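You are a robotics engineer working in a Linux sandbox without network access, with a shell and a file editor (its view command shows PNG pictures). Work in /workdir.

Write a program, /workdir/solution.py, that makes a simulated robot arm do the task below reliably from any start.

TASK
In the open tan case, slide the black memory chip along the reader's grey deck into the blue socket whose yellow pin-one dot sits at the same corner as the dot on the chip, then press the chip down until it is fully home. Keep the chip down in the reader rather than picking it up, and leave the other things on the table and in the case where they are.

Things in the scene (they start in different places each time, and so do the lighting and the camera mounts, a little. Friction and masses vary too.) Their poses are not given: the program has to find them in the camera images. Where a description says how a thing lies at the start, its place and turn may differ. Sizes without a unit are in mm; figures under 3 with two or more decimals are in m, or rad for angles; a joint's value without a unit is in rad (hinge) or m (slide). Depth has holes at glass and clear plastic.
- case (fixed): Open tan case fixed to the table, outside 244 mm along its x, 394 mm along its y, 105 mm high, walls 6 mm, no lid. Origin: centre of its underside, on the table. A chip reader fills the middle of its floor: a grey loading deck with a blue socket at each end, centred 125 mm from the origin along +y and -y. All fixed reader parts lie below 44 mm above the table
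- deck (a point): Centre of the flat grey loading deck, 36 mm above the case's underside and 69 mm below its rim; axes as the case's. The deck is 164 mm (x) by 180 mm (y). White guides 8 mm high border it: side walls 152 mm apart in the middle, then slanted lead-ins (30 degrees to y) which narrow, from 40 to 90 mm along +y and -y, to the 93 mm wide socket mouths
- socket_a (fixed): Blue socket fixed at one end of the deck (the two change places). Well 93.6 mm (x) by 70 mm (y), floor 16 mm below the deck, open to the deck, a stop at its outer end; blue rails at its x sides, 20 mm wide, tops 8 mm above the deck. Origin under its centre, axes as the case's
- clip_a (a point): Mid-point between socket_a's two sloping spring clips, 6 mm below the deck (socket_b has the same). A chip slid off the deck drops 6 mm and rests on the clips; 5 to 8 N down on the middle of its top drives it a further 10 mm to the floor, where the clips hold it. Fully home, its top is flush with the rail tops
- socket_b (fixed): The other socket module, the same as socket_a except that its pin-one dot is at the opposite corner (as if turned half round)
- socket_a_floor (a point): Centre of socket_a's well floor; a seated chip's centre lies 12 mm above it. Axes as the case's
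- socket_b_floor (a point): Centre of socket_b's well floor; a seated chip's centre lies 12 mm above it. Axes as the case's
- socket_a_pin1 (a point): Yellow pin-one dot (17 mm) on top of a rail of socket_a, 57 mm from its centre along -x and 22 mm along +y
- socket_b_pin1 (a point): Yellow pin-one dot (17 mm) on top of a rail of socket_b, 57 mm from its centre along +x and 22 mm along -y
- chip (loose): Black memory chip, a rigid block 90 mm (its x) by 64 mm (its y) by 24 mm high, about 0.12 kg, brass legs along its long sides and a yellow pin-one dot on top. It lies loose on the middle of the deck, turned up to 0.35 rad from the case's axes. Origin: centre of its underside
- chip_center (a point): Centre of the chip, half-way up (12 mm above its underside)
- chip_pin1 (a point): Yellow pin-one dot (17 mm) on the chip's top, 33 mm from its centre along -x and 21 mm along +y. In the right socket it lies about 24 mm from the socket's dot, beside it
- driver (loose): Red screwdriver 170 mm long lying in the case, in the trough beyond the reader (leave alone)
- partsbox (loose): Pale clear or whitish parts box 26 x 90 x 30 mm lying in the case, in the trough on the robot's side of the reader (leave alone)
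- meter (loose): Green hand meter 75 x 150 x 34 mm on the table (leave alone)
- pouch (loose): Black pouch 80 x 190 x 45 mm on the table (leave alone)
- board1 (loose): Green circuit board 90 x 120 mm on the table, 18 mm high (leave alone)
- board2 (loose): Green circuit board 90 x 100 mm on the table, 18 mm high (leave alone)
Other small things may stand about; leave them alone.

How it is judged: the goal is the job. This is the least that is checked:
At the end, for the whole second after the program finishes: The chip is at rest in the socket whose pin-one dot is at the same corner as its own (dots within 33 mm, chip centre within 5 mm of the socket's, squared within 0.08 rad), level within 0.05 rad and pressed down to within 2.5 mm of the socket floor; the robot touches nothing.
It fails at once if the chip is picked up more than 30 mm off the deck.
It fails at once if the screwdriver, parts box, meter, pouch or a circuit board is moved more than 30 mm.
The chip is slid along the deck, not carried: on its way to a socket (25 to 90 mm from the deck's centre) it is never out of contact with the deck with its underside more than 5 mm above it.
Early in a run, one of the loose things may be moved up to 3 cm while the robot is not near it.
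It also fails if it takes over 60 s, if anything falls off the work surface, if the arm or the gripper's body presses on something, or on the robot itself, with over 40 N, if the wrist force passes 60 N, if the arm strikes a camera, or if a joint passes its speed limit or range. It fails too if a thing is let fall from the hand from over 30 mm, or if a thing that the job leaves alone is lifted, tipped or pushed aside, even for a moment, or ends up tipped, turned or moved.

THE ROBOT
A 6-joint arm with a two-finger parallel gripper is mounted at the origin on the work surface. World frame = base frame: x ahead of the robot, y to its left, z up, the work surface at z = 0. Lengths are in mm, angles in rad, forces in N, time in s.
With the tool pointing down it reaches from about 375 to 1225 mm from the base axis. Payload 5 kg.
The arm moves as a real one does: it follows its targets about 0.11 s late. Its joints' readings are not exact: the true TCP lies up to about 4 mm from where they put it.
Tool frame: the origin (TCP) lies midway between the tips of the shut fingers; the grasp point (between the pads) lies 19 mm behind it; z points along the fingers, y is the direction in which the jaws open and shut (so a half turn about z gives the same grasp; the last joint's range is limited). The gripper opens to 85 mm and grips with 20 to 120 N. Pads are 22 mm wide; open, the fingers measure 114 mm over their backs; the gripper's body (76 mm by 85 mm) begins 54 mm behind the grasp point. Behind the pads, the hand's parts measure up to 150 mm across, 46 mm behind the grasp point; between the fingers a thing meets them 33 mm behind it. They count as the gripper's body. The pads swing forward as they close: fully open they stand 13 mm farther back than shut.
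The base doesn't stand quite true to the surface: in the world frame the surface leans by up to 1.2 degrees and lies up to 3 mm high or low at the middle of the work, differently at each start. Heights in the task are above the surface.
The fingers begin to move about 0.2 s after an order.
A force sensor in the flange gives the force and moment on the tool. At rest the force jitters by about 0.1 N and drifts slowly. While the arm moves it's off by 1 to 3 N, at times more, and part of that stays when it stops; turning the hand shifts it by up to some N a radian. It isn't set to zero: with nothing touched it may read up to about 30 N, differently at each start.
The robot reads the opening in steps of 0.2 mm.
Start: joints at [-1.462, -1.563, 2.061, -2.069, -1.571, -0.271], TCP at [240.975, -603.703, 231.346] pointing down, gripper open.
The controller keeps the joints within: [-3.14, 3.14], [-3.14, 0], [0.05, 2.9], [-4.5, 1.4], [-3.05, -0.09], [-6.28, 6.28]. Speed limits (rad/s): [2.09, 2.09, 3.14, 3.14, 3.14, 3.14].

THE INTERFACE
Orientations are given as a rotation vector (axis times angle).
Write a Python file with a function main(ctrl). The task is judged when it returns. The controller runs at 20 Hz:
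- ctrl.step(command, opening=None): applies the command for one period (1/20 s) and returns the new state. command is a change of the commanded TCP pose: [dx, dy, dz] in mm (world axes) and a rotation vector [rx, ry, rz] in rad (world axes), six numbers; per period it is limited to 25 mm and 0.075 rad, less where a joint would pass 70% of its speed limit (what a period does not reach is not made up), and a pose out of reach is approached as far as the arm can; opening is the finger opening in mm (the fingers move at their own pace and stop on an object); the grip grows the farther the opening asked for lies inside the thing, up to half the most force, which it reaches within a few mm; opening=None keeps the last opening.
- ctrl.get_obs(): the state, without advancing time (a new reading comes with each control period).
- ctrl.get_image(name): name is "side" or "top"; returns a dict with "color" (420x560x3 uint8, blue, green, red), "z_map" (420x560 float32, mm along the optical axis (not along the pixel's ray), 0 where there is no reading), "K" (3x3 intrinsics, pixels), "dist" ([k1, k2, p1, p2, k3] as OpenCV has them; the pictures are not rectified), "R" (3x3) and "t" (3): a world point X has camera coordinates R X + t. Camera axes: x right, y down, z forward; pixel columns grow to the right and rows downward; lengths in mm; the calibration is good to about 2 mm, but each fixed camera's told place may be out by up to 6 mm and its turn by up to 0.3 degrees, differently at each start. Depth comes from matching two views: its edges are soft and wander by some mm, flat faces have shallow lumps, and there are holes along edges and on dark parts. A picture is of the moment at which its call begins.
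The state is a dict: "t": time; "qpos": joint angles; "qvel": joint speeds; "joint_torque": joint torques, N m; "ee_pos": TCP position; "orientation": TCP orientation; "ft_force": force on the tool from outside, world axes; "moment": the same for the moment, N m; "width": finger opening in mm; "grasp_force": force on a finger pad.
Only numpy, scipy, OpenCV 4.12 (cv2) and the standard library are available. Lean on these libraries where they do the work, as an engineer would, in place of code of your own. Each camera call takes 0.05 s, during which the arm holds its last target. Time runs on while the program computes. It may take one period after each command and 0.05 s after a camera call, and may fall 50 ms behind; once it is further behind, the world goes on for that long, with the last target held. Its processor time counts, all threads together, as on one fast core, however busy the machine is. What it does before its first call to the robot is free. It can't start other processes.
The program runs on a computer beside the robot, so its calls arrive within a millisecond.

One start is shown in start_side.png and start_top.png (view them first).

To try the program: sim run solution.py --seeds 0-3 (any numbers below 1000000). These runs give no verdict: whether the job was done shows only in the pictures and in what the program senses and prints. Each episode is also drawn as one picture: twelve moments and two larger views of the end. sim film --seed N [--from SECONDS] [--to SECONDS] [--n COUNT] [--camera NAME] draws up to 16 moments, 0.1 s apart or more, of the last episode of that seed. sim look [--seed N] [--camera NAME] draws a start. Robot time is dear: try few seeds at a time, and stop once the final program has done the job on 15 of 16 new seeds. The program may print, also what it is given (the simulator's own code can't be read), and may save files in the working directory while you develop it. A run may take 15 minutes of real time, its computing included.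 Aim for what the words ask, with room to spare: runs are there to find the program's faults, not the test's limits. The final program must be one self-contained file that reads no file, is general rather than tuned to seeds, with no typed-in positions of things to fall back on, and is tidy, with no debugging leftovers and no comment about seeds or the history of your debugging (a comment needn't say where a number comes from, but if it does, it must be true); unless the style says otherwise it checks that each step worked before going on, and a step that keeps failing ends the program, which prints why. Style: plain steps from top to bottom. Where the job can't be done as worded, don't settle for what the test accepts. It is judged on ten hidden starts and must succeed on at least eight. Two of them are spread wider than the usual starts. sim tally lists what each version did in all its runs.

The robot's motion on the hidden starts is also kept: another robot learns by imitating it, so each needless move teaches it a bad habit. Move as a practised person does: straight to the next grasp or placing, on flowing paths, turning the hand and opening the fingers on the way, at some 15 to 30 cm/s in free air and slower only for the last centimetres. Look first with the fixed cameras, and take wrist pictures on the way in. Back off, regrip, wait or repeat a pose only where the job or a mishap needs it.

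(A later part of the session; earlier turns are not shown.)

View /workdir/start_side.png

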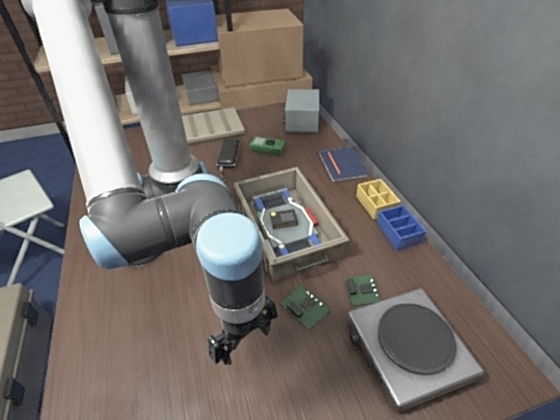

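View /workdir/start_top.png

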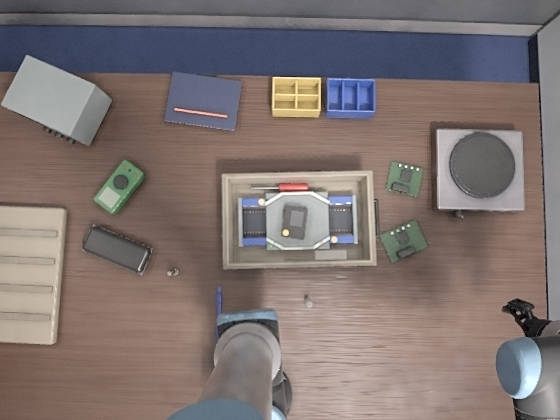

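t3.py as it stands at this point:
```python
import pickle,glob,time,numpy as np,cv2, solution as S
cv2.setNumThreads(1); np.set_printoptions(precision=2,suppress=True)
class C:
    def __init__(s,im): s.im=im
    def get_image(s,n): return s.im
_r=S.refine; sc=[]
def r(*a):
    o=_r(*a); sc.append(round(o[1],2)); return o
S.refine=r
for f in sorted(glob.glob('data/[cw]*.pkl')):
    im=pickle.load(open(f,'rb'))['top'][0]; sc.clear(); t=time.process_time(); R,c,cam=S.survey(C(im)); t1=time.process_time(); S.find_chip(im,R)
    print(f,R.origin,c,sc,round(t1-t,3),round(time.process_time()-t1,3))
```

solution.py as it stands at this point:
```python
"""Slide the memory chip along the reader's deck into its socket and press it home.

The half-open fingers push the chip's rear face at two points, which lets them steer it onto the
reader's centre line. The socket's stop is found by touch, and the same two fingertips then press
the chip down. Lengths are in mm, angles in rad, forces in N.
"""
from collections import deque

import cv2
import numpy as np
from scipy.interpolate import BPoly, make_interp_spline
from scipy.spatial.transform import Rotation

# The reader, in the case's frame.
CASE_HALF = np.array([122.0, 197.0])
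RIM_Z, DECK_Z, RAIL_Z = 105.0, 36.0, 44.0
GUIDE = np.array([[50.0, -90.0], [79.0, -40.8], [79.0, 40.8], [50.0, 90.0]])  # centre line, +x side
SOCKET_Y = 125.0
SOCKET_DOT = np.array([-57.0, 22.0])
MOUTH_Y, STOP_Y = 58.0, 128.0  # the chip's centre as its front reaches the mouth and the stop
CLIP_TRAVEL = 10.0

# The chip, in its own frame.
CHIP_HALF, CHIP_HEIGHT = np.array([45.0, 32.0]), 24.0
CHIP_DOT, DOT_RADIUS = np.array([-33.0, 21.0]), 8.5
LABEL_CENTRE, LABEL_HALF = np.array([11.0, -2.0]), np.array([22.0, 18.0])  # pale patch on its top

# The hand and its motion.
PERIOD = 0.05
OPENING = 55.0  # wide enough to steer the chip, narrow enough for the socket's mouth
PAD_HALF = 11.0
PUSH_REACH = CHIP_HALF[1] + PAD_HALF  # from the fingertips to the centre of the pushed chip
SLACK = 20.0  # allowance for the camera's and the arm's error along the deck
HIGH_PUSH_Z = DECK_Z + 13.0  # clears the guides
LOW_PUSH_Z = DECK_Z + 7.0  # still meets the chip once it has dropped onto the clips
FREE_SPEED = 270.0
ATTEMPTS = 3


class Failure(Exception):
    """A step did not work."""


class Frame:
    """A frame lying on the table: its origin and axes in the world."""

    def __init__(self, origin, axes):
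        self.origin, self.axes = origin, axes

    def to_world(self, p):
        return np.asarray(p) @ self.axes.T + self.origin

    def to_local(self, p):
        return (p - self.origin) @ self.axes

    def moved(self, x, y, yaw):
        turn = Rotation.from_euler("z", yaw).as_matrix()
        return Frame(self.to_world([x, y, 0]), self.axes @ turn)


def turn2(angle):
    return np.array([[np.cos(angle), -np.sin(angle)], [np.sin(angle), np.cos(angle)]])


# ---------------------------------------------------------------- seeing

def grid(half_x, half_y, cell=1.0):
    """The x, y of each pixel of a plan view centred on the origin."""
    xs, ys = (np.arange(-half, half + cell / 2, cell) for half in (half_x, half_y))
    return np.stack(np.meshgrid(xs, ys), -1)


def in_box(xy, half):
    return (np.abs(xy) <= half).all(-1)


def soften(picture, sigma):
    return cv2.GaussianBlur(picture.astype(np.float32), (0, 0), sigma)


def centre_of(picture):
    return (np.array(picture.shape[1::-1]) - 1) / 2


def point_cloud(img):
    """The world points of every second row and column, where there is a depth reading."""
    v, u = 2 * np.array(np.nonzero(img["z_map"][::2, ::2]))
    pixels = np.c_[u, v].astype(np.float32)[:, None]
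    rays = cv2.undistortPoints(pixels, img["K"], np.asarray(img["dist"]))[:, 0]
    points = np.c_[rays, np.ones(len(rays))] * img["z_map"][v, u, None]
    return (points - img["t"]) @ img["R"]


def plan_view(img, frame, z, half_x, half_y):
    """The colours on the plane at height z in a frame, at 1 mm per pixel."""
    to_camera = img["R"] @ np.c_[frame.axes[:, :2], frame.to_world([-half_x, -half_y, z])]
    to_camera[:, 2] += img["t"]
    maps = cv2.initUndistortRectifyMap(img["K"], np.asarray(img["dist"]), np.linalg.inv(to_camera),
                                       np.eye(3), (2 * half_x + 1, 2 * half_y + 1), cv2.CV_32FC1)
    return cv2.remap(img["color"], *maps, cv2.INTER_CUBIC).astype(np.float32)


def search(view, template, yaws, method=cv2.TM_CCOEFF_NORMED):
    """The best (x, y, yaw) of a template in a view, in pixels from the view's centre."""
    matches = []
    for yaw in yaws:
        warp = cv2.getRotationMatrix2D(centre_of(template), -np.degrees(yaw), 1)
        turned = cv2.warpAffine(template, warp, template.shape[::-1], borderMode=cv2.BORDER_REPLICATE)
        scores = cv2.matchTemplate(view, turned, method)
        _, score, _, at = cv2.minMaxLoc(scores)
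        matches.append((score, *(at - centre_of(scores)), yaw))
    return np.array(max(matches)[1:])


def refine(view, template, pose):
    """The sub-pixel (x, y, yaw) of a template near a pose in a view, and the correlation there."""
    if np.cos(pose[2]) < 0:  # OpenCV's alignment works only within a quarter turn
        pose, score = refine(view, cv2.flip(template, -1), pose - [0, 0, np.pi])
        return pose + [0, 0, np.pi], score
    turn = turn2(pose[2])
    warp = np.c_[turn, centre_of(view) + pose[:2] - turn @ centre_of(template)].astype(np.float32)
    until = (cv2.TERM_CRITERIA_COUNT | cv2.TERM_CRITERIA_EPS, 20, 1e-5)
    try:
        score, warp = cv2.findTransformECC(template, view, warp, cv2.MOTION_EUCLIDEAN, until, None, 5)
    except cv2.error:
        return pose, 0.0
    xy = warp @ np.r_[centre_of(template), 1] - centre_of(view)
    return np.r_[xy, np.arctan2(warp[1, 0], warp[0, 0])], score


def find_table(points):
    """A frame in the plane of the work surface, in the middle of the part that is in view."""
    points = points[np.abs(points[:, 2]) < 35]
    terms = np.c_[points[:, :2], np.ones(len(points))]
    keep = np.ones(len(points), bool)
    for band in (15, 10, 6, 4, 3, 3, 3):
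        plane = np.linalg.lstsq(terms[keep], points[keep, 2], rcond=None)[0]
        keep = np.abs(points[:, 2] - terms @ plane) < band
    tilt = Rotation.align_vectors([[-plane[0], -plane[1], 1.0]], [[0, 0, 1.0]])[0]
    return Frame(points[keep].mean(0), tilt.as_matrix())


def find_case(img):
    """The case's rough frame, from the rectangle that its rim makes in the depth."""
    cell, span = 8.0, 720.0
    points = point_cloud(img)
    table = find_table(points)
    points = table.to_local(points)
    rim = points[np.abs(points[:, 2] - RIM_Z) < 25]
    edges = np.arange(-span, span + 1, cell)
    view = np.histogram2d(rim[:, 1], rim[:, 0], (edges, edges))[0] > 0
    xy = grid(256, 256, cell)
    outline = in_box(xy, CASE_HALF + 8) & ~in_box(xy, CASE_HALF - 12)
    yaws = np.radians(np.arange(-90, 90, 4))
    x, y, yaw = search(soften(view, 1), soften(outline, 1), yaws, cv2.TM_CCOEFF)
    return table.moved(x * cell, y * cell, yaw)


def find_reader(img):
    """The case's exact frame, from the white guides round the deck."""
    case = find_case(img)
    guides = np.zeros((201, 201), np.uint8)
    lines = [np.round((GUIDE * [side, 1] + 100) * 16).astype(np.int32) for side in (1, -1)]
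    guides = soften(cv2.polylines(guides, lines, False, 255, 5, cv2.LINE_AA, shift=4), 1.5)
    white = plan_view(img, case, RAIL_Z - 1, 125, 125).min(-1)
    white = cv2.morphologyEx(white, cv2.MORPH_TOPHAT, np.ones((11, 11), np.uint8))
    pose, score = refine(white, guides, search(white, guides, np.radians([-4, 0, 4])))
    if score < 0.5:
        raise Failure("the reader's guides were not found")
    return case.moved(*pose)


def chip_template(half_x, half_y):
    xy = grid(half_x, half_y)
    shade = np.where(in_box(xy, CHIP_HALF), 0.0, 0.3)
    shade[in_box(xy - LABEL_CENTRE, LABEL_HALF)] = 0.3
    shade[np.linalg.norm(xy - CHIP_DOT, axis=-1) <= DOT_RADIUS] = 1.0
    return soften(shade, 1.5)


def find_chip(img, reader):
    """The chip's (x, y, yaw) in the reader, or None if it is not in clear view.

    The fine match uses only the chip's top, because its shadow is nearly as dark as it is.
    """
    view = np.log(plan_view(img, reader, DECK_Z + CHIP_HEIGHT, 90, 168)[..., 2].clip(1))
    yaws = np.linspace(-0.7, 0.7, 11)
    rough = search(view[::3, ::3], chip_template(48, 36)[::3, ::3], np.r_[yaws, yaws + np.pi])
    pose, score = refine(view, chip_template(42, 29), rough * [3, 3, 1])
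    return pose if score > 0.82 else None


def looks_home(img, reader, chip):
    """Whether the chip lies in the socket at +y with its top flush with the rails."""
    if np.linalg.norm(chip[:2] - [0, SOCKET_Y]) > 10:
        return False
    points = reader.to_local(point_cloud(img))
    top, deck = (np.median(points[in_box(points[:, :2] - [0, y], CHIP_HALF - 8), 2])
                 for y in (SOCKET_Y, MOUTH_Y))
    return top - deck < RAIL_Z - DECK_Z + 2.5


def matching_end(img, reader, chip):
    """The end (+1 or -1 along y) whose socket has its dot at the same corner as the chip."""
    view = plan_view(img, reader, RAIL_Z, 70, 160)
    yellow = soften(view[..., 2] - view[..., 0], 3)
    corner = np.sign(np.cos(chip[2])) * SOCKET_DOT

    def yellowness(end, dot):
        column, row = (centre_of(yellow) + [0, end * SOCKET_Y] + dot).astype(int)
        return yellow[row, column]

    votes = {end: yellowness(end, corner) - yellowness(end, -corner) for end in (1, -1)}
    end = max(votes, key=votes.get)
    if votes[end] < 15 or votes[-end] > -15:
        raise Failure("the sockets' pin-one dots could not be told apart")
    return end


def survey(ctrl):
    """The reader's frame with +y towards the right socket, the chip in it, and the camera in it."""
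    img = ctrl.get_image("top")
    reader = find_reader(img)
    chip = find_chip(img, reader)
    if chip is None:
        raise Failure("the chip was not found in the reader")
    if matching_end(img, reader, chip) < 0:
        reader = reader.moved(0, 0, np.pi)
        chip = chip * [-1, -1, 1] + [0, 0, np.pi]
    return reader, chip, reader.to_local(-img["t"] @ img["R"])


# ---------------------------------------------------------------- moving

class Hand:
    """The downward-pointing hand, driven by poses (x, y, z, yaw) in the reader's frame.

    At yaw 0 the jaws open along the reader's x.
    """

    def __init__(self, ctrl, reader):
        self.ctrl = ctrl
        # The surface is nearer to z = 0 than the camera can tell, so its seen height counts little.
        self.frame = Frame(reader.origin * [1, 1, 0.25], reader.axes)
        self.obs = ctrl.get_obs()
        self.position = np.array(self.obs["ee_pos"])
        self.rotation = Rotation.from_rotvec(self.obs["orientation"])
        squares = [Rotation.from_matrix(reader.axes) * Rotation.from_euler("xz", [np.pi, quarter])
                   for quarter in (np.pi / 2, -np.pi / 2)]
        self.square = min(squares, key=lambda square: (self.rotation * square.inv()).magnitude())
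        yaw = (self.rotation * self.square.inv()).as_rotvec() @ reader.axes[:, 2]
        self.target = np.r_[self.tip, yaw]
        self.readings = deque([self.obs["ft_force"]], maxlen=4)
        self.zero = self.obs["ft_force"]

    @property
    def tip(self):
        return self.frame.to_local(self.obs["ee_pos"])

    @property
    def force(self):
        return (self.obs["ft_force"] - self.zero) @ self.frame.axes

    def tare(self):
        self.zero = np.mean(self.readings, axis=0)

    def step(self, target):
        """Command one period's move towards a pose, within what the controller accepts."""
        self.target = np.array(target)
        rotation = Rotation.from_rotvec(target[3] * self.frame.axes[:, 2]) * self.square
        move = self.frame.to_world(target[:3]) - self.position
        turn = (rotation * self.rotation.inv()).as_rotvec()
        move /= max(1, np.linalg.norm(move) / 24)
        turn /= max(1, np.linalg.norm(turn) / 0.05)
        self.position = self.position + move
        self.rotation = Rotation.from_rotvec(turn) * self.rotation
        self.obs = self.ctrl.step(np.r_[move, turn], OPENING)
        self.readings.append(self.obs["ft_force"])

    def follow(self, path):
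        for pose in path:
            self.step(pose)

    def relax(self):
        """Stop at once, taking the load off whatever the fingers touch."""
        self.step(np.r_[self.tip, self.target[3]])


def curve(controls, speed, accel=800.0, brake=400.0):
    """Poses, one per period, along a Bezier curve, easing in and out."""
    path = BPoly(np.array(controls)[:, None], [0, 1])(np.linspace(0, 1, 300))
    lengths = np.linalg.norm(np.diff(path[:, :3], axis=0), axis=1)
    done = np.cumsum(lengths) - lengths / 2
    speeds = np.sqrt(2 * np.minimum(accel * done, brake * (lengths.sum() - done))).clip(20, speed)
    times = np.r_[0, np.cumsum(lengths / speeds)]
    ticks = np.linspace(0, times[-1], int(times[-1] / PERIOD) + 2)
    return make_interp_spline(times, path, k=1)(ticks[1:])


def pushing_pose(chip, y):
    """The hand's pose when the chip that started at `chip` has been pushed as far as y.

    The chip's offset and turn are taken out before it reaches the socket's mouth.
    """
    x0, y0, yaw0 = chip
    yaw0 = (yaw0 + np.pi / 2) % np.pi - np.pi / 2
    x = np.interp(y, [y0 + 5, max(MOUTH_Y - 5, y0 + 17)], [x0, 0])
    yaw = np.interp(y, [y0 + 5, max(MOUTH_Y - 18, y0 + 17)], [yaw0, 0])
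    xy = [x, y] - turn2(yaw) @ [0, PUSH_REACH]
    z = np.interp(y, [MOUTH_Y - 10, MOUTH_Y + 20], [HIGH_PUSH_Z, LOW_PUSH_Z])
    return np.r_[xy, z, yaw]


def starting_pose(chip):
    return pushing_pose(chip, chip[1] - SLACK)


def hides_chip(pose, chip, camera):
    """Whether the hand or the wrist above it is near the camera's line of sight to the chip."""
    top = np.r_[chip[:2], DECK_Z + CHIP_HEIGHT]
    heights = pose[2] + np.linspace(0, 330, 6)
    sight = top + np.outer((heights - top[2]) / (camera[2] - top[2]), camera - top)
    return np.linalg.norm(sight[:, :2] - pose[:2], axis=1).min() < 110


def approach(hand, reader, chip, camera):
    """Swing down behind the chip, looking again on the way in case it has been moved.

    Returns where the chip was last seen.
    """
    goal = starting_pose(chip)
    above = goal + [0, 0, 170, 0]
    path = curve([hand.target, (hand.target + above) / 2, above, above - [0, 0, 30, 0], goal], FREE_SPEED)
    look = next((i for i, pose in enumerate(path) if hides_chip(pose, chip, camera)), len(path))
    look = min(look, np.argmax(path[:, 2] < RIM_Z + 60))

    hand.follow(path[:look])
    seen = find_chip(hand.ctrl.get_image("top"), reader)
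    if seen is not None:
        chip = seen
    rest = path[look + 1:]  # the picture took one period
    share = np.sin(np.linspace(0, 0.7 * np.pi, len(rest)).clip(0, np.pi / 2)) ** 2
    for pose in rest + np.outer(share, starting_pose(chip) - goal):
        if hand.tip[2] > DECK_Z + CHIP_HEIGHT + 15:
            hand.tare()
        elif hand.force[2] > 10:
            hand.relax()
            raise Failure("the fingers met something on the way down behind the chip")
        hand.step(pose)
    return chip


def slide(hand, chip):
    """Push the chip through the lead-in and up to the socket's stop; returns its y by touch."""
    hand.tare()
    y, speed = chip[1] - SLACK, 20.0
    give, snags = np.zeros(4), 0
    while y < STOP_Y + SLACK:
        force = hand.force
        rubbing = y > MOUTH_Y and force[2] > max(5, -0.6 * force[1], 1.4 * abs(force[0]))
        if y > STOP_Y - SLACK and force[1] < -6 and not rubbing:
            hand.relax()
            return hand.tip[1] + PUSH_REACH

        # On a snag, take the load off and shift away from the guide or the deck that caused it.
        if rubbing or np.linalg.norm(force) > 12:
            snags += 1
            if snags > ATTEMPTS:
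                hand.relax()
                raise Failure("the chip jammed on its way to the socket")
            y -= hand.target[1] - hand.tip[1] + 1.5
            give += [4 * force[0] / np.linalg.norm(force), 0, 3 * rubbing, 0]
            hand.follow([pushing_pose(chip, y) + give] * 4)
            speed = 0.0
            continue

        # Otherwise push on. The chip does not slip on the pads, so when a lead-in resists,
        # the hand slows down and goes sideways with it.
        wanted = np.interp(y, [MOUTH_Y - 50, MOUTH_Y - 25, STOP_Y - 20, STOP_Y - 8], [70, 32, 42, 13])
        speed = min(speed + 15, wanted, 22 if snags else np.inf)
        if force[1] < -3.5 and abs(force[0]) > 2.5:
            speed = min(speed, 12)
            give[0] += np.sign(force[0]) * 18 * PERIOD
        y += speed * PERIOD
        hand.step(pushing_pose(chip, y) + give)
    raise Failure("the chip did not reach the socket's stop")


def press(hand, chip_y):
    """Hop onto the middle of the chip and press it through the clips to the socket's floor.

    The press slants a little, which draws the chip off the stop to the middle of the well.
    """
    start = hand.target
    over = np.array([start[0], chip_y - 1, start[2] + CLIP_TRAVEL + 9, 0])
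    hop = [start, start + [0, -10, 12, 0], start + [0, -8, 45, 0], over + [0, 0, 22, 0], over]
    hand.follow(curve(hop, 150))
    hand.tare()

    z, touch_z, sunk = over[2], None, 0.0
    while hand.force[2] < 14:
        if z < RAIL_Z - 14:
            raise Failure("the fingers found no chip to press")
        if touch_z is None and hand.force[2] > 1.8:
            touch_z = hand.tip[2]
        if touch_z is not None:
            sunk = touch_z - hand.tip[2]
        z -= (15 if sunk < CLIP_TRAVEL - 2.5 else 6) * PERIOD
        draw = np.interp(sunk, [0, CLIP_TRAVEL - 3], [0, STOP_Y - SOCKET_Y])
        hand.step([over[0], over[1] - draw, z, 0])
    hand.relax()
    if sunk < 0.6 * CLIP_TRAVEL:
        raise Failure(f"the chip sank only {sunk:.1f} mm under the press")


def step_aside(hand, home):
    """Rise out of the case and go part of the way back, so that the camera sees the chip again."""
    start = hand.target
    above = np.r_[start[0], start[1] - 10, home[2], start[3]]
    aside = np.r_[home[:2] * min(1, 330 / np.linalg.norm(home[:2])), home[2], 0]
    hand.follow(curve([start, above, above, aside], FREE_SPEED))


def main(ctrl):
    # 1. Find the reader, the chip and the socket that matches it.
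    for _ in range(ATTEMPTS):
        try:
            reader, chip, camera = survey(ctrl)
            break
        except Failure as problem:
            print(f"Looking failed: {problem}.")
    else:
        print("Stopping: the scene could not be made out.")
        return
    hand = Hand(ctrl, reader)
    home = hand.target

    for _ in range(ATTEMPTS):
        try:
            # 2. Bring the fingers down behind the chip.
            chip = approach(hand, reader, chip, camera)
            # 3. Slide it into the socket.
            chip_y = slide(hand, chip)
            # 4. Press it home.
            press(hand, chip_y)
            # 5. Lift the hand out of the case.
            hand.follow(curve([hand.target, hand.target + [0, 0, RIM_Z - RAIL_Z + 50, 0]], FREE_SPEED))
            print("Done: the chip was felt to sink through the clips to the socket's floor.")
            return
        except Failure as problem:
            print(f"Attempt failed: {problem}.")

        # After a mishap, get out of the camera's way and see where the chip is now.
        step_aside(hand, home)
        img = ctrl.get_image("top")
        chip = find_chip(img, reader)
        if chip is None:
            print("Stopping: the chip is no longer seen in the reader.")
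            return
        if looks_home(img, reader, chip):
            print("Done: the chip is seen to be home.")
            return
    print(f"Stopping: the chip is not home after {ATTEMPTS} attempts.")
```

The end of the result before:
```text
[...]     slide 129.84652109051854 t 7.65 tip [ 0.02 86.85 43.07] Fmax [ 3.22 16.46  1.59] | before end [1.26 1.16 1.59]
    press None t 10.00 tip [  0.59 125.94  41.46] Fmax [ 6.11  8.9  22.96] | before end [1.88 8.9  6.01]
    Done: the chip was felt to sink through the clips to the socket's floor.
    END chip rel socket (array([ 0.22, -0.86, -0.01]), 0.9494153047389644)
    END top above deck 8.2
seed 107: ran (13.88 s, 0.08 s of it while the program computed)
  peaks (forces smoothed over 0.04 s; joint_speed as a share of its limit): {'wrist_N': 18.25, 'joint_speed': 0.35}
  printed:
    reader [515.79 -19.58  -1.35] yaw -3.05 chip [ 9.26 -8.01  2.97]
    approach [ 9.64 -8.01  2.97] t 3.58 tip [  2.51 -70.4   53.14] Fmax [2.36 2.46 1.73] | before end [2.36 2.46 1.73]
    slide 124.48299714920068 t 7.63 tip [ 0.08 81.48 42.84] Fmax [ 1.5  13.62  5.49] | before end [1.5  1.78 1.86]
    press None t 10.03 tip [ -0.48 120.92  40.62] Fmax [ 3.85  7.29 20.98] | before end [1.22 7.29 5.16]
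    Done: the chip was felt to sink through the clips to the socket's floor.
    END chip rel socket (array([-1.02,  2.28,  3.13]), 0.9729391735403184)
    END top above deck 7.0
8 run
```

```bash
cd /workdir; python3 - <<'E'
import pickle,glob,numpy as np,cv2
A=[]
for f in sorted(glob.glob('data/s*.pkl')):
    L,I,o,ax=pickle.load(open(f,'rb'))
    a,b=I[0]['color'],I[-2]['color']
    d=np.abs(cv2.blur(a,(3,3)).astype(int)-cv2.blur(b,(3,3))).max(-1)>25
    c=b.copy(); c[d]=c[d]//2+np.array([0,0,127],np.uint8); A.append(c[40:340])
    if len(A)==1:
        M=L[L[:,1]<9]; v=np.linalg.norm(np.diff(M[:,6:9],axis=0),axis=1)/np.diff(M[:,0]); print(v.round().astype(int))
A.append(A[0]*0)
cv2.imwrite('a.png',np.vstack([np.hstack(A[i:i+3]) for i in (0,3,6)]))
E
```

View /workdir/a.png

```text
[ 23  48  81 121 159 200 234 254 264 266 268 268 268 268 268 268 268 268
 268 268 268 268 268 268 268 268 268 268 268 268 267 269 268 268 268 268
 268 223 246 312 305 286 275 270 268 267 266 266 264 263 260 251 237 219
 200 180 161 141 121 100  83  62  44  27  32  47  59  66  69  69  70  68
  68  68  68  68  68  68  67  64  60  55  51  48  44  41  38  35  34  33
  33  33  33  33  33  33  34  34  35  35  35  36  36  36  36  37  37  37
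  37  37  38  38  38  38  38  38  39  39  39  39  40  40  40  40  41  41
  41  41  41  39  36  32  28  25  22  19  17  15  14  13  13  13  13  13
  13  13  13  13  13  13  13  13  13  13  13  13  13  13  13  12   4   5
  13  36  65  96 120 131 136 137 138 134 122 107  90  73  56  38  27  20
  16  15  15  15  15  15  15  15  15  15  15  15  15  15  15  15  14  14
  15  14  15  15  16  16  16  16  16  19  19   9   7   4  12  33  66 102
 139 176 203 212 205 190 172 153 134 115  96  77  58]
```

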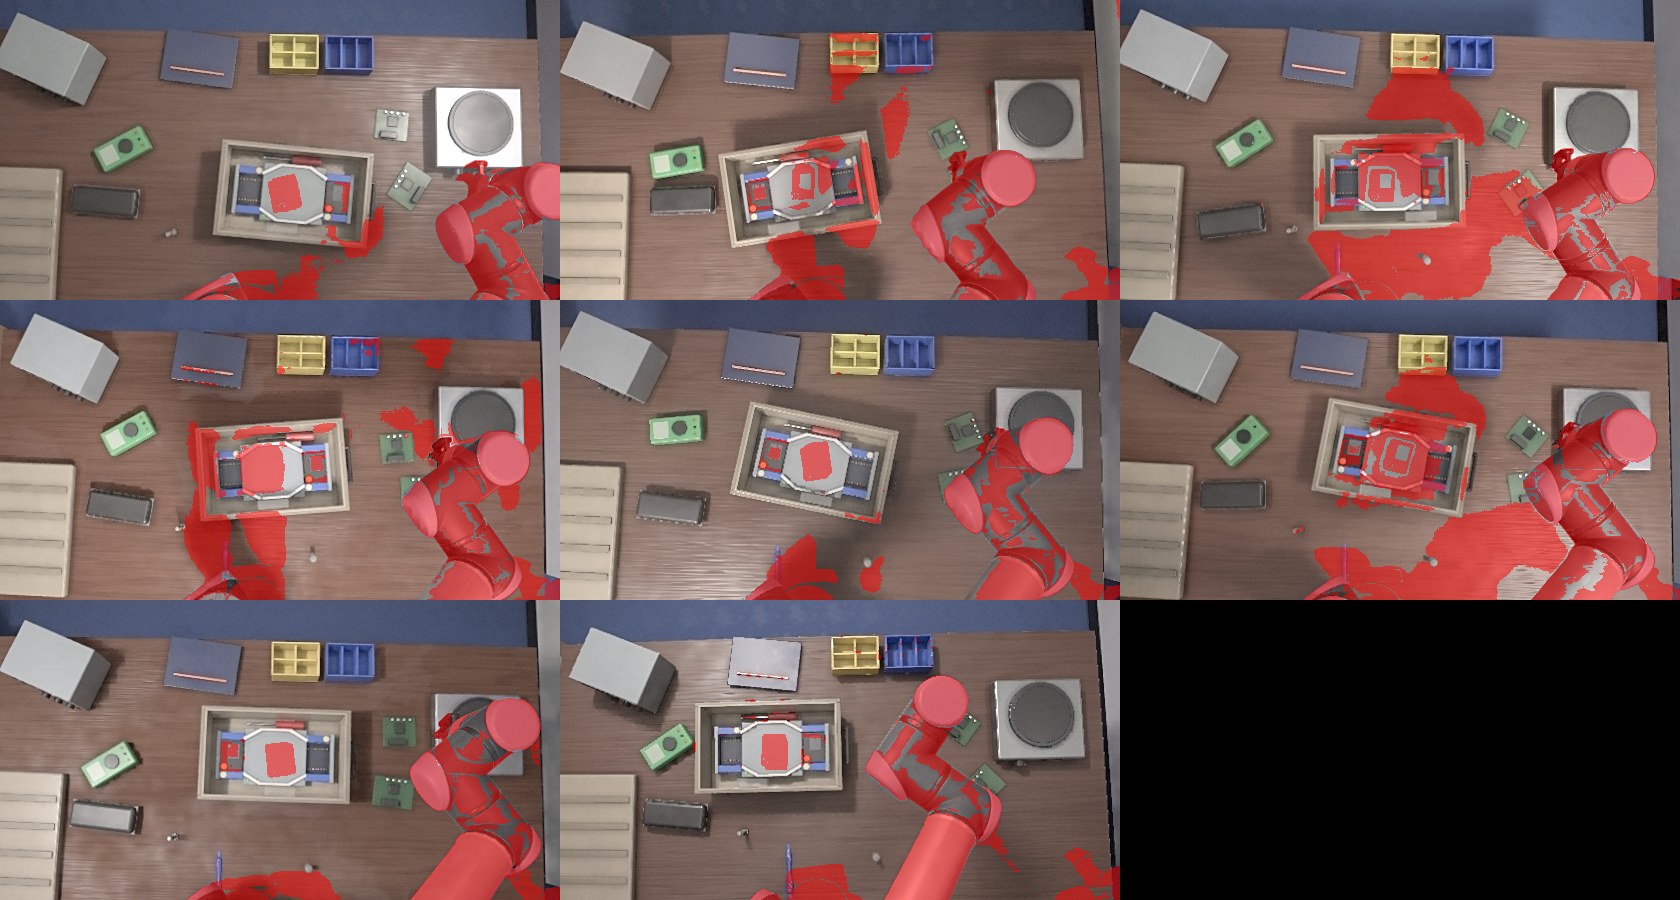

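```bash
cd /workdir; python3 - <<'E'
s=open('solution.py').read()
s=s.replace("LOW_PUSH_Z = DECK_Z + 7.0","LOW_PUSH_Z = DECK_Z + 6.0").replace("score > 0.82","score > 0.75")
s=s.replace("return top - deck < RAIL_Z - DECK_Z + 2.5","return top - deck < RAIL_Z - DECK_Z + CLIP_TRAVEL / 3")
s=s.replace("if snags > ATTEMPTS:","if snags > MAX_SNAGS:").replace("ATTEMPTS = 3\n","ATTEMPTS = 3\nMAX_SNAGS = 3\n")
open('solution.py','w').write(s)
E
cat > t5.py <<'E'
import pickle,glob,numpy as np,cv2, solution as S
cv2.setNumThreads(1); np.set_printoptions(precision=2,suppress=True)
class C:
    def __init__(s,im): s.im=im
    def get_image(s,n): return s.im
_r=S.refine; sc=[]
def r(*a):
    o=_r(*a); sc.append(round(o[1],2)); return o
S.refine=r
ims=[pickle.load(open(f,'rb'))['top'][0] for f in glob.glob('data/[cw]*.pkl')]+[pickle.load(open(f,'rb'))[1][0] for f in glob.glob('data/s*.pkl')]
rng=np.random.default_rng(0); v,u=np.mgrid[:420,:560]
for kind in ('dark','bright','cast','shadow'):
    E=[]
    for im in ims:
        R,c,_=S.survey(C(im)); p=im['K']@(im['R']@R.origin+im['t']); p=p[:2]/p[2]; col=im['color'].astype(float)
        if kind=='dark': col=col*.45+rng.normal(0,3,col.shape)
        if kind=='bright': col=col*1.3
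        if kind=='cast': col=col*rng.uniform(.8,1.2,3)
        if kind=='shadow':
            a=rng.uniform(0,7); col=col*(.825+.175*np.tanh(((u-p[0])*np.cos(a)+(v-p[1])*np.sin(a)+rng.uniform(-8,8))/1.5))[...,None]
        sc.clear()
        try:
            R2,c2,_=S.survey(C(dict(im,color=col.clip(0,255).astype(np.uint8)))); E.append([np.linalg.norm(R2.origin-R.origin),*abs(c2-c),-sc[0],-sc[-1]])
        except S.Failure as e: print(kind,e,sc)
    print(kind,len(E),np.max(E,0))
E
OMP_NUM_THREADS=1 python3 t5.py
```

```text
dark 24 [ 0.09  0.26  0.2   0.01 -0.71 -0.92]
bright the reader's guides were not found [0.46]
bright 23 [ 0.55  0.26  0.49  0.01 -0.6  -0.91]
cast 24 [ 0.08  0.07  0.06  0.   -0.73 -0.93]
shadow the chip was not found in the reader [0.91, 0.67, 0.67]
shadow the chip was not found in the reader [0.91, 0.69]
shadow the chip was not found in the reader [0.87, 0.55]
shadow the chip was not found in the reader [0.9, 0.67]
shadow the chip was not found in the reader [0.94, 0.72]
shadow the chip was not found in the reader [0.87, 0.74]
shadow the chip was not found in the reader [0.86, 0.71]
shadow the chip was not found in the reader [0.89, 0.68]
shadow the chip was not found in the reader [0.87, 0.61]
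shadow the chip was not found in the reader [0.9, 0.65]
shadow the chip was not found in the reader [0.9, 0.7]
shadow the chip was not found in the reader [0.86, 0.73]
shadow the chip was not found in the reader [0.63, 0.71]
shadow 11 [ 0.34  1.88  2.41  0.06 -0.77 -0.75]
```

```bash
cd /workdir; cat > t6.py <<'E'
import pickle,glob,numpy as np,cv2
from solution import *
cv2.setNumThreads(1); np.set_printoptions(precision=2,suppress=True)
ims=[pickle.load(open(f,'rb'))['top'][0] for f in glob.glob('data/[cw]*.pkl')]+[pickle.load(open(f,'rb'))[1][0] for f in glob.glob('data/s*.pkl')]
Rs=[find_reader(i) for i in ims]; cs=[find_chip(i,R) for i,R in zip(ims,Rs)]
occ=[]
for f in glob.glob('data/r*.pkl'):
    L,IM,o,ax=pickle.load(open(f,'rb')); occ+=[(x[2],Frame(o,ax)) for x in IM]
def fc(img,reader,sig,lg):
    view=plan_view(img, reader, 60, 90, 168)[..., 2].clip(1)
    view=np.log(view) if lg else view
    T=chip_template(66,54)
    if sig: view=view-soften(view,sig); T=T-soften(T,sig)
    yaws=np.linspace(-.7,.7,11)
    rough=search(view[::3,::3],T[18:-18:3,18:-18:3].copy(),np.r_[yaws,yaws+np.pi])
    return refine(view,T[25:-25,24:-24].copy(),rough*[3,3,1])
v,u=np.mgrid[:420,:560]
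for sig,lg in ((0,1),(0,0),(4,1),(6,1),(9,1),(6,0),(9,0)):
  print(sig,lg,'occluded',np.sort([fc(i,R,sig,lg)[1] for i,R in occ]))
  for amp in (0,.175):
    rng=np.random.default_rng(0); E=[]
    for im,R,c in zip(ims*(2 if amp else 1),Rs*2,cs*2):
        p=im['K']@(im['R']@R.origin+im['t']); p=p[:2]/p[2]; a=rng.uniform(0,7)
        col=im['color']*(1-amp+amp*np.tanh(((u-p[0])*np.cos(a)+(v-p[1])*np.sin(a)+rng.uniform(-8,8))/1.5))[...,None]
        q,s=fc(dict(im,color=col.astype(np.uint8)),R,sig,lg); E.append([*(q-c),s])
    E=np.array(E); print('    ',amp,'mean',E.mean(0),'max',abs(E[:,:3]).max(0),'min score',np.sort(E[:,3])[:3])
E
OMP_NUM_THREADS=1 python3 t6.py
```

```text
0 1 occluded [0.53 0.56 0.58 0.61 0.64 0.65 0.66 0.71 0.71 0.72 0.95 0.95 0.96 0.96
 0.96 0.97 0.97 0.97 0.97 0.97 0.97]
     0 mean [-0.13  0.08 -0.    0.97] max [0.17 0.14 0.  ] min score [0.94 0.94 0.95]
     0.175 mean [-1.03  6.8   0.34  0.77] max [ 36.4  141.08   3.33] min score [0.54 0.56 0.59]
0 0 occluded [0.65 0.69 0.7  0.7  0.7  0.72 0.77 0.77 0.78 0.95 0.95 0.95 0.95 0.96
 0.96 0.96 0.97 0.97 0.97 0.97 0.97]
     0 mean [-0.21  0.1  -0.    0.97] max [0.31 0.27 0.01] min score [0.94 0.95 0.95]
     0.175 mean [-3.01 11.01  0.34  0.82] max [ 36.46 137.15   3.33] min score [0.66 0.66 0.68]
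4 1 occluded [0.   0.38 0.38 0.4  0.47 0.52 0.58 0.59 0.59 0.79 0.8  0.81 0.81 0.81
 0.81 0.81 0.81 0.91 0.92 0.92 0.92]
     0 mean [-0.11 -0.27 -0.01  0.86] max [0.65 0.92 0.03] min score [0.75 0.8  0.81]
     0.175 mean [-0.12 -0.26 -0.    0.84] max [0.69 0.83 0.03] min score [0.73 0.76 0.79]
6 1 occluded [0.42 0.43 0.49 0.54 0.56 0.57 0.61 0.68 0.68 0.85 0.86 0.87 0.87 0.88
 0.88 0.88 0.88 0.95 0.95 0.95 0.95]
     0 mean [-0.11 -0.2  -0.    0.91] max [0.64 0.99 0.03] min score [0.82 0.87 0.87]
     0.175 mean [-0.11 -0.17 -0.    0.88] max [0.69 0.86 0.03] min score [0.79 0.82 0.85]
9 1 occluded [0.48 0.48 0.52 0.57 0.61 0.62 0.73 0.73 0.74 0.88 0.9  0.91 0.92 0.92
 0.92 0.92 0.92 0.97 0.97 0.97 0.97]
     0 mean [-0.13 -0.19 -0.01  0.93] max [0.74 1.12 0.04] min score [0.88 0.91 0.91]
     0.175 mean [-0.12 -0.14 -0.    0.9 ] max [0.75 0.98 0.03] min score [0.84 0.87 0.87]
6 0 occluded [0.46 0.58 0.59 0.66 0.66 0.71 0.78 0.79 0.79 0.9  0.91 0.91 0.91 0.91
 0.91 0.91 0.91 0.96 0.96 0.96 0.96]
     0 mean [-0.3  -0.1  -0.01  0.94] max [0.73 0.85 0.03] min score [0.87 0.91 0.91]
     0.175 mean [-0.75 -2.56 -0.01  0.91] max [ 21.87 119.54   0.03] min score [0.75 0.85 0.87]
9 0 occluded [0.56 0.63 0.64 0.7  0.7  0.75 0.82 0.82 0.82 0.91 0.93 0.94 0.94 0.94
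 0.94 0.94 0.94 0.97 0.97 0.97 0.98]
     0 mean [-0.29 -0.09 -0.01  0.95] max [0.85 1.   0.04] min score [0.91 0.94 0.94]
     0.175 mean [-0.73 -2.53 -0.    0.93] max [ 21.62 119.31   0.04] min score [0.78 0.88 0.89]
```

```bash
cd /workdir; python3 - <<'E'
s=open('solution.py').read()
a=s.index('def chip_template'); b=s.index('def looks_home')
s=s[:a]+'''def details(picture):
    """A picture without its broad shading."""
    return picture - soften(picture, 9)


def chip_template(half_x, half_y):
    """The middle of a drawing of the chip: dark body, pale label, bright dot."""
    margin = 25
    xy = grid(half_x + margin, half_y + margin)
    shade = np.where(in_box(xy, CHIP_HALF), 0.0, 0.3)
    shade[in_box(xy - LABEL_CENTRE, LABEL_HALF)] = 0.3
    shade[np.linalg.norm(xy - CHIP_DOT, axis=-1) <= DOT_RADIUS] = 1.0
    return details(soften(shade, 1.5))[margin:-margin, margin:-margin]


def find_chip(img, reader):
    """The chip's (x, y, yaw) in the reader, or None if it is not in clear view.

    The fine match uses only the chip's top, because its shadow is nearly as dark as it is.
    """
    red = plan_view(img, reader, DECK_Z + CHIP_HEIGHT, 90, 168)[..., 2]
    view = details(np.log(red.clip(1)))
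    yaws = np.linspace(-0.7, 0.7, 11)
    rough = search(view[::3, ::3], chip_template(48, 36)[::3, ::3], np.r_[yaws, yaws + np.pi])
    pose, score = refine(view, chip_template(42, 29), rough * [3, 3, 1])
    return pose if score > 0.79 else None


'''+s[b:]
s=s.replace("if score < 0.5:","if score < 0.4:")
open('solution.py','w').write(s)
E
OMP_NUM_THREADS=1 python3 t5.py; python3 - <<'E'
import pickle,glob,numpy as np
from solution import *
for f in glob.glob('data/s*.pkl'):
    L,I,o,ax=pickle.load(open(f,'rb')); R=Frame(o,ax); c=find_chip(I[-2],R); print(c, c is not None and looks_home(I[-2],R,c), find_chip(I[1],R))
E
sim run solution.py --seeds 200-207 | grep -v drawn
```

```text
dark 24 [ 0.09  0.3   0.18  0.01 -0.71 -0.85]
bright 24 [ 0.55  0.62  0.54  0.01 -0.46 -0.8 ]
cast 24 [ 0.08  0.14  0.08  0.   -0.73 -0.88]
shadow 24 [ 0.37  0.54  0.83  0.02 -0.63 -0.83]
[-8.92615575e-01  1.21193012e+02 -2.45566871e-02] True [2.87384114 2.77398306 0.33032668]
[-1.05257546e+00  1.22673178e+02 -2.53968290e-03] True [ -7.83265628 -10.644649     0.12604851]
[ -0.58254801 125.39166807   3.12145323] True [ 10.67876776 -16.67224984   3.05617736]
None False [ -1.34312207 -17.88630599   3.41497344]
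[ -0.18752012 125.23929427   3.1305892 ] True [ 9.50277035 -8.05789664  2.97416868]
[  1.65760533 127.95627702   3.14061299] True [6.45622645 9.28808168 3.0855426 ]
[-8.03040339e-01  1.21420087e+02 -1.94165614e-02] True [11.18576574 -9.40044451 -0.18429816]
[-7.08950104e-01  1.22004410e+02 -1.63454730e-02] True [  8.39131629 -13.50582443  -0.10214052]
seed 200: ran (12.88 s, 0.08 s of it while the program computed)
  peaks (forces smoothed over 0.04 s; joint_speed as a share of its limit): {'wrist_N': 17.32, 'joint_speed': 0.36}
  printed:
    Done: the chip was felt to sink through the clips to the socket's floor.
seed 201: ran (11.56 s, 0.06 s of it while the program computed)
  peaks (forces smoothed over 0.04 s; joint_speed as a share of its limit): {'wrist_N': 17.54, 'joint_speed': 0.31}
  printed:
    Done: the chip was felt to sink through the clips to the socket's floor.
seed 202: ran (12.2 s)
  peaks (forces smoothed over 0.04 s; joint_speed as a share of its limit): {'wrist_N': 17.6, 'joint_speed': 0.32}
  printed:
    Done: the chip was felt to sink through the clips to the socket's floor.
seed 203: ran (11.67 s, 0.12 s of it while the program computed)
  peaks (forces smoothed over 0.04 s; joint_speed as a share of its limit): {'wrist_N': 17.03, 'joint_speed': 0.31}
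  printed:
    Done: the chip was felt to sink through the clips to the socket's floor.
seed 204: ran (12.41 s, 0.06 s of it while the program computed)
  peaks (forces smoothed over 0.04 s; joint_speed as a share of its limit): {'wrist_N': 20.72, 'joint_speed': 0.29}
  printed:
    Done: the chip was felt to sink through the clips to the socket's floor.
seed 205: ran (11.62 s, 0.07 s of it while the program computed)
  peaks (forces smoothed over 0.04 s; joint_speed as a share of its limit): {'wrist_N': 17.04, 'joint_speed': 0.34}
  printed:
    Done: the chip was felt to sink through the clips to the socket's floor.
seed 206: ran (13.16 s, 0.11 s of it while the program computed)
  peaks (forces smoothed over 0.04 s; joint_speed as a share of its limit): {'wrist_N': 22.4, 'joint_speed': 0.33}
  printed:
    Done: the chip was felt to sink through the clips to the socket's floor.
seed 207: ran (12.35 s)
  peaks (forces smoothed over 0.04 s; joint_speed as a share of its limit): {'wrist_N': 23.09, 'joint_speed': 0.37}
  printed:
    Done: the chip was felt to sink through the clips to the socket's floor.
8 run
```

```bash
cd /workdir; sim run solution.py --seeds 208-215 | grep -v -e drawn -e printed; python3 - <<'E'
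import cv2,glob,numpy as np
A=[]
for s in range(200,216):
    im=cv2.imread(sorted(glob.glob(f'pics/film_*_{s}.png'))[-1])
    t=np.hstack([im[790:1000,130:420],im[800:1010,800:1000]]); cv2.putText(t,str(s),(3,15),0,.5,(0,255,255)); A.append(t)
cv2.imwrite('a.png',np.vstack([np.hstack(A[i:i+4]) for i in range(0,16,4)]))
E
sim tally | tail -30; python3 -m pyflakes solution.py; awk 'length>115' solution.py
```

View /workdir/a.png

```text
seed 208: ran (12.7 s, 0.1 s of it while the program computed)
  peaks (forces smoothed over 0.04 s; joint_speed as a share of its limit): {'wrist_N': 16.47, 'joint_speed': 0.3}
    Done: the chip was felt to sink through the clips to the socket's floor.
seed 209: ran (12.78 s, 0.08 s of it while the program computed)
  peaks (forces smoothed over 0.04 s; joint_speed as a share of its limit): {'wrist_N': 26.48, 'joint_speed': 0.35}
    Done: the chip was felt to sink through the clips to the socket's floor.
seed 210: ran (12.55 s)
  peaks (forces smoothed over 0.04 s; joint_speed as a share of its limit): {'wrist_N': 18.96, 'joint_speed': 0.31}
    Done: the chip was felt to sink through the clips to the socket's floor.
seed 211: ran (12.27 s, 0.07 s of it while the program computed)
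  peaks (forces smoothed over 0.04 s; joint_speed as a share of its limit): {'wrist_N': 19.75, 'joint_speed': 0.24}
    Done: the chip was felt to sink through the clips to the socket's floor.
seed 212: ran (12.11 s, 0.06 s of it while the program computed)
  peaks (forces smoothed over 0.04 s; joint_speed as a share of its limit): {'wrist_N': 17.04, 'joint_speed': 0.3}
    Done: the chip was felt to sink through the clips to the socket's floor.
seed 213: ran (12.11 s, 0.06 s of it while the program computed)
  peaks (forces smoothed over 0.04 s; joint_speed as a share of its limit): {'wrist_N': 15.21, 'joint_speed': 0.32}
    Done: the chip was felt to sink through the clips to the socket's floor.
seed 214: ran (11.76 s, 0.11 s of it while the program computed)
  peaks (forces smoothed over 0.04 s; joint_speed as a share of its limit): {'wrist_N': 21.68, 'joint_speed': 0.28}
    Done: the chip was felt to sink through the clips to the socket's floor.
seed 215: ran (11.52 s, 0.12 s of it while the program computed)
  peaks (forces smoothed over 0.04 s; joint_speed as a share of its limit): {'wrist_N': 20.35, 'joint_speed': 0.25}
    Done: the chip was felt to sink through the clips to the socket's floor.
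8 run
versions 1-7: 27 runs
version 8, sB.py: 1 runs, on seeds 6; peak wrist force 18 N, highest fall 0 mm, largest shift of a thing to be left alone 0 mm
version 9, sC.py: 1 runs, on seeds 7; peak wrist force 18 N, highest fall 0 mm, largest shift of a thing to be left alone 0 mm
version 10, sA.py: 1 runs, on seeds 4; peak wrist force 66 N, highest fall 0 mm, largest shift of a thing to be left alone 0 mm
version 11, sB.py: 1 runs, on seeds 6; peak wrist force 54 N, highest fall 0 mm, largest shift of a thing to be left alone 0 mm
version 12, sD.py: 2 runs, on seeds 0-1; peak wrist force 23 N, highest fall 0 mm, largest shift of a thing to be left alone 0 mm
version 13, sA.py: 1 runs, on seeds 4; peak wrist force 17 N, highest fall 0 mm, largest shift of a thing to be left alone 0 mm
version 14, sB.py: 1 runs, on seeds 6; peak wrist force 20 N, highest fall 0 mm, largest shift of a thing to be left alone 0 mm
version 15, sA.py: 1 runs, on seeds 4; peak wrist force 25 N, highest fall 0 mm, largest shift of a thing to be left alone 0 mm
version 16, sB.py: 1 runs, on seeds 6; peak wrist force 19 N, highest fall 0 mm, largest shift of a thing to be left alone 0 mm
version 17, sC.py: 1 runs, on seeds 7; peak wrist force 31 N, highest fall 0 mm, largest shift of a thing to be left alone 0 mm
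version 18, dev.py: 8 runs, on seeds 100-107; peak wrist force 28 N, highest fall 0 mm, largest shift of a thing to be left alone 0 mm
version 19, solution.py as it stands: 16 runs, on seeds 200-215; peak wrist force 26 N, highest fall 0 mm, largest shift of a thing to be left alone 0 mm
```

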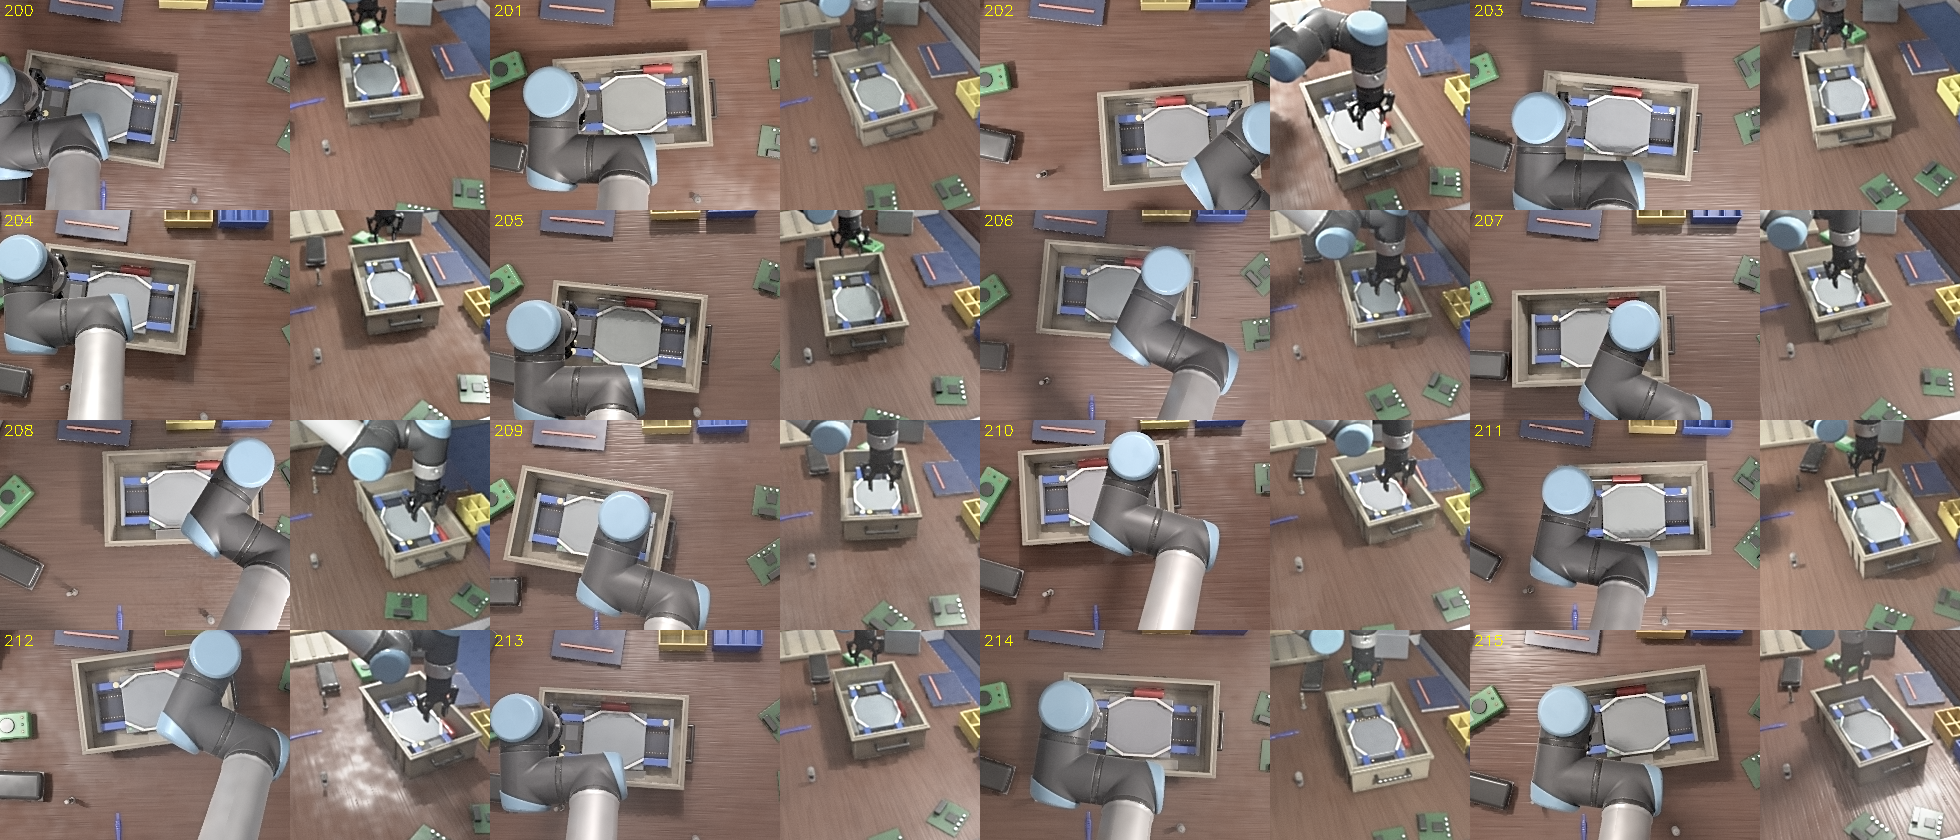

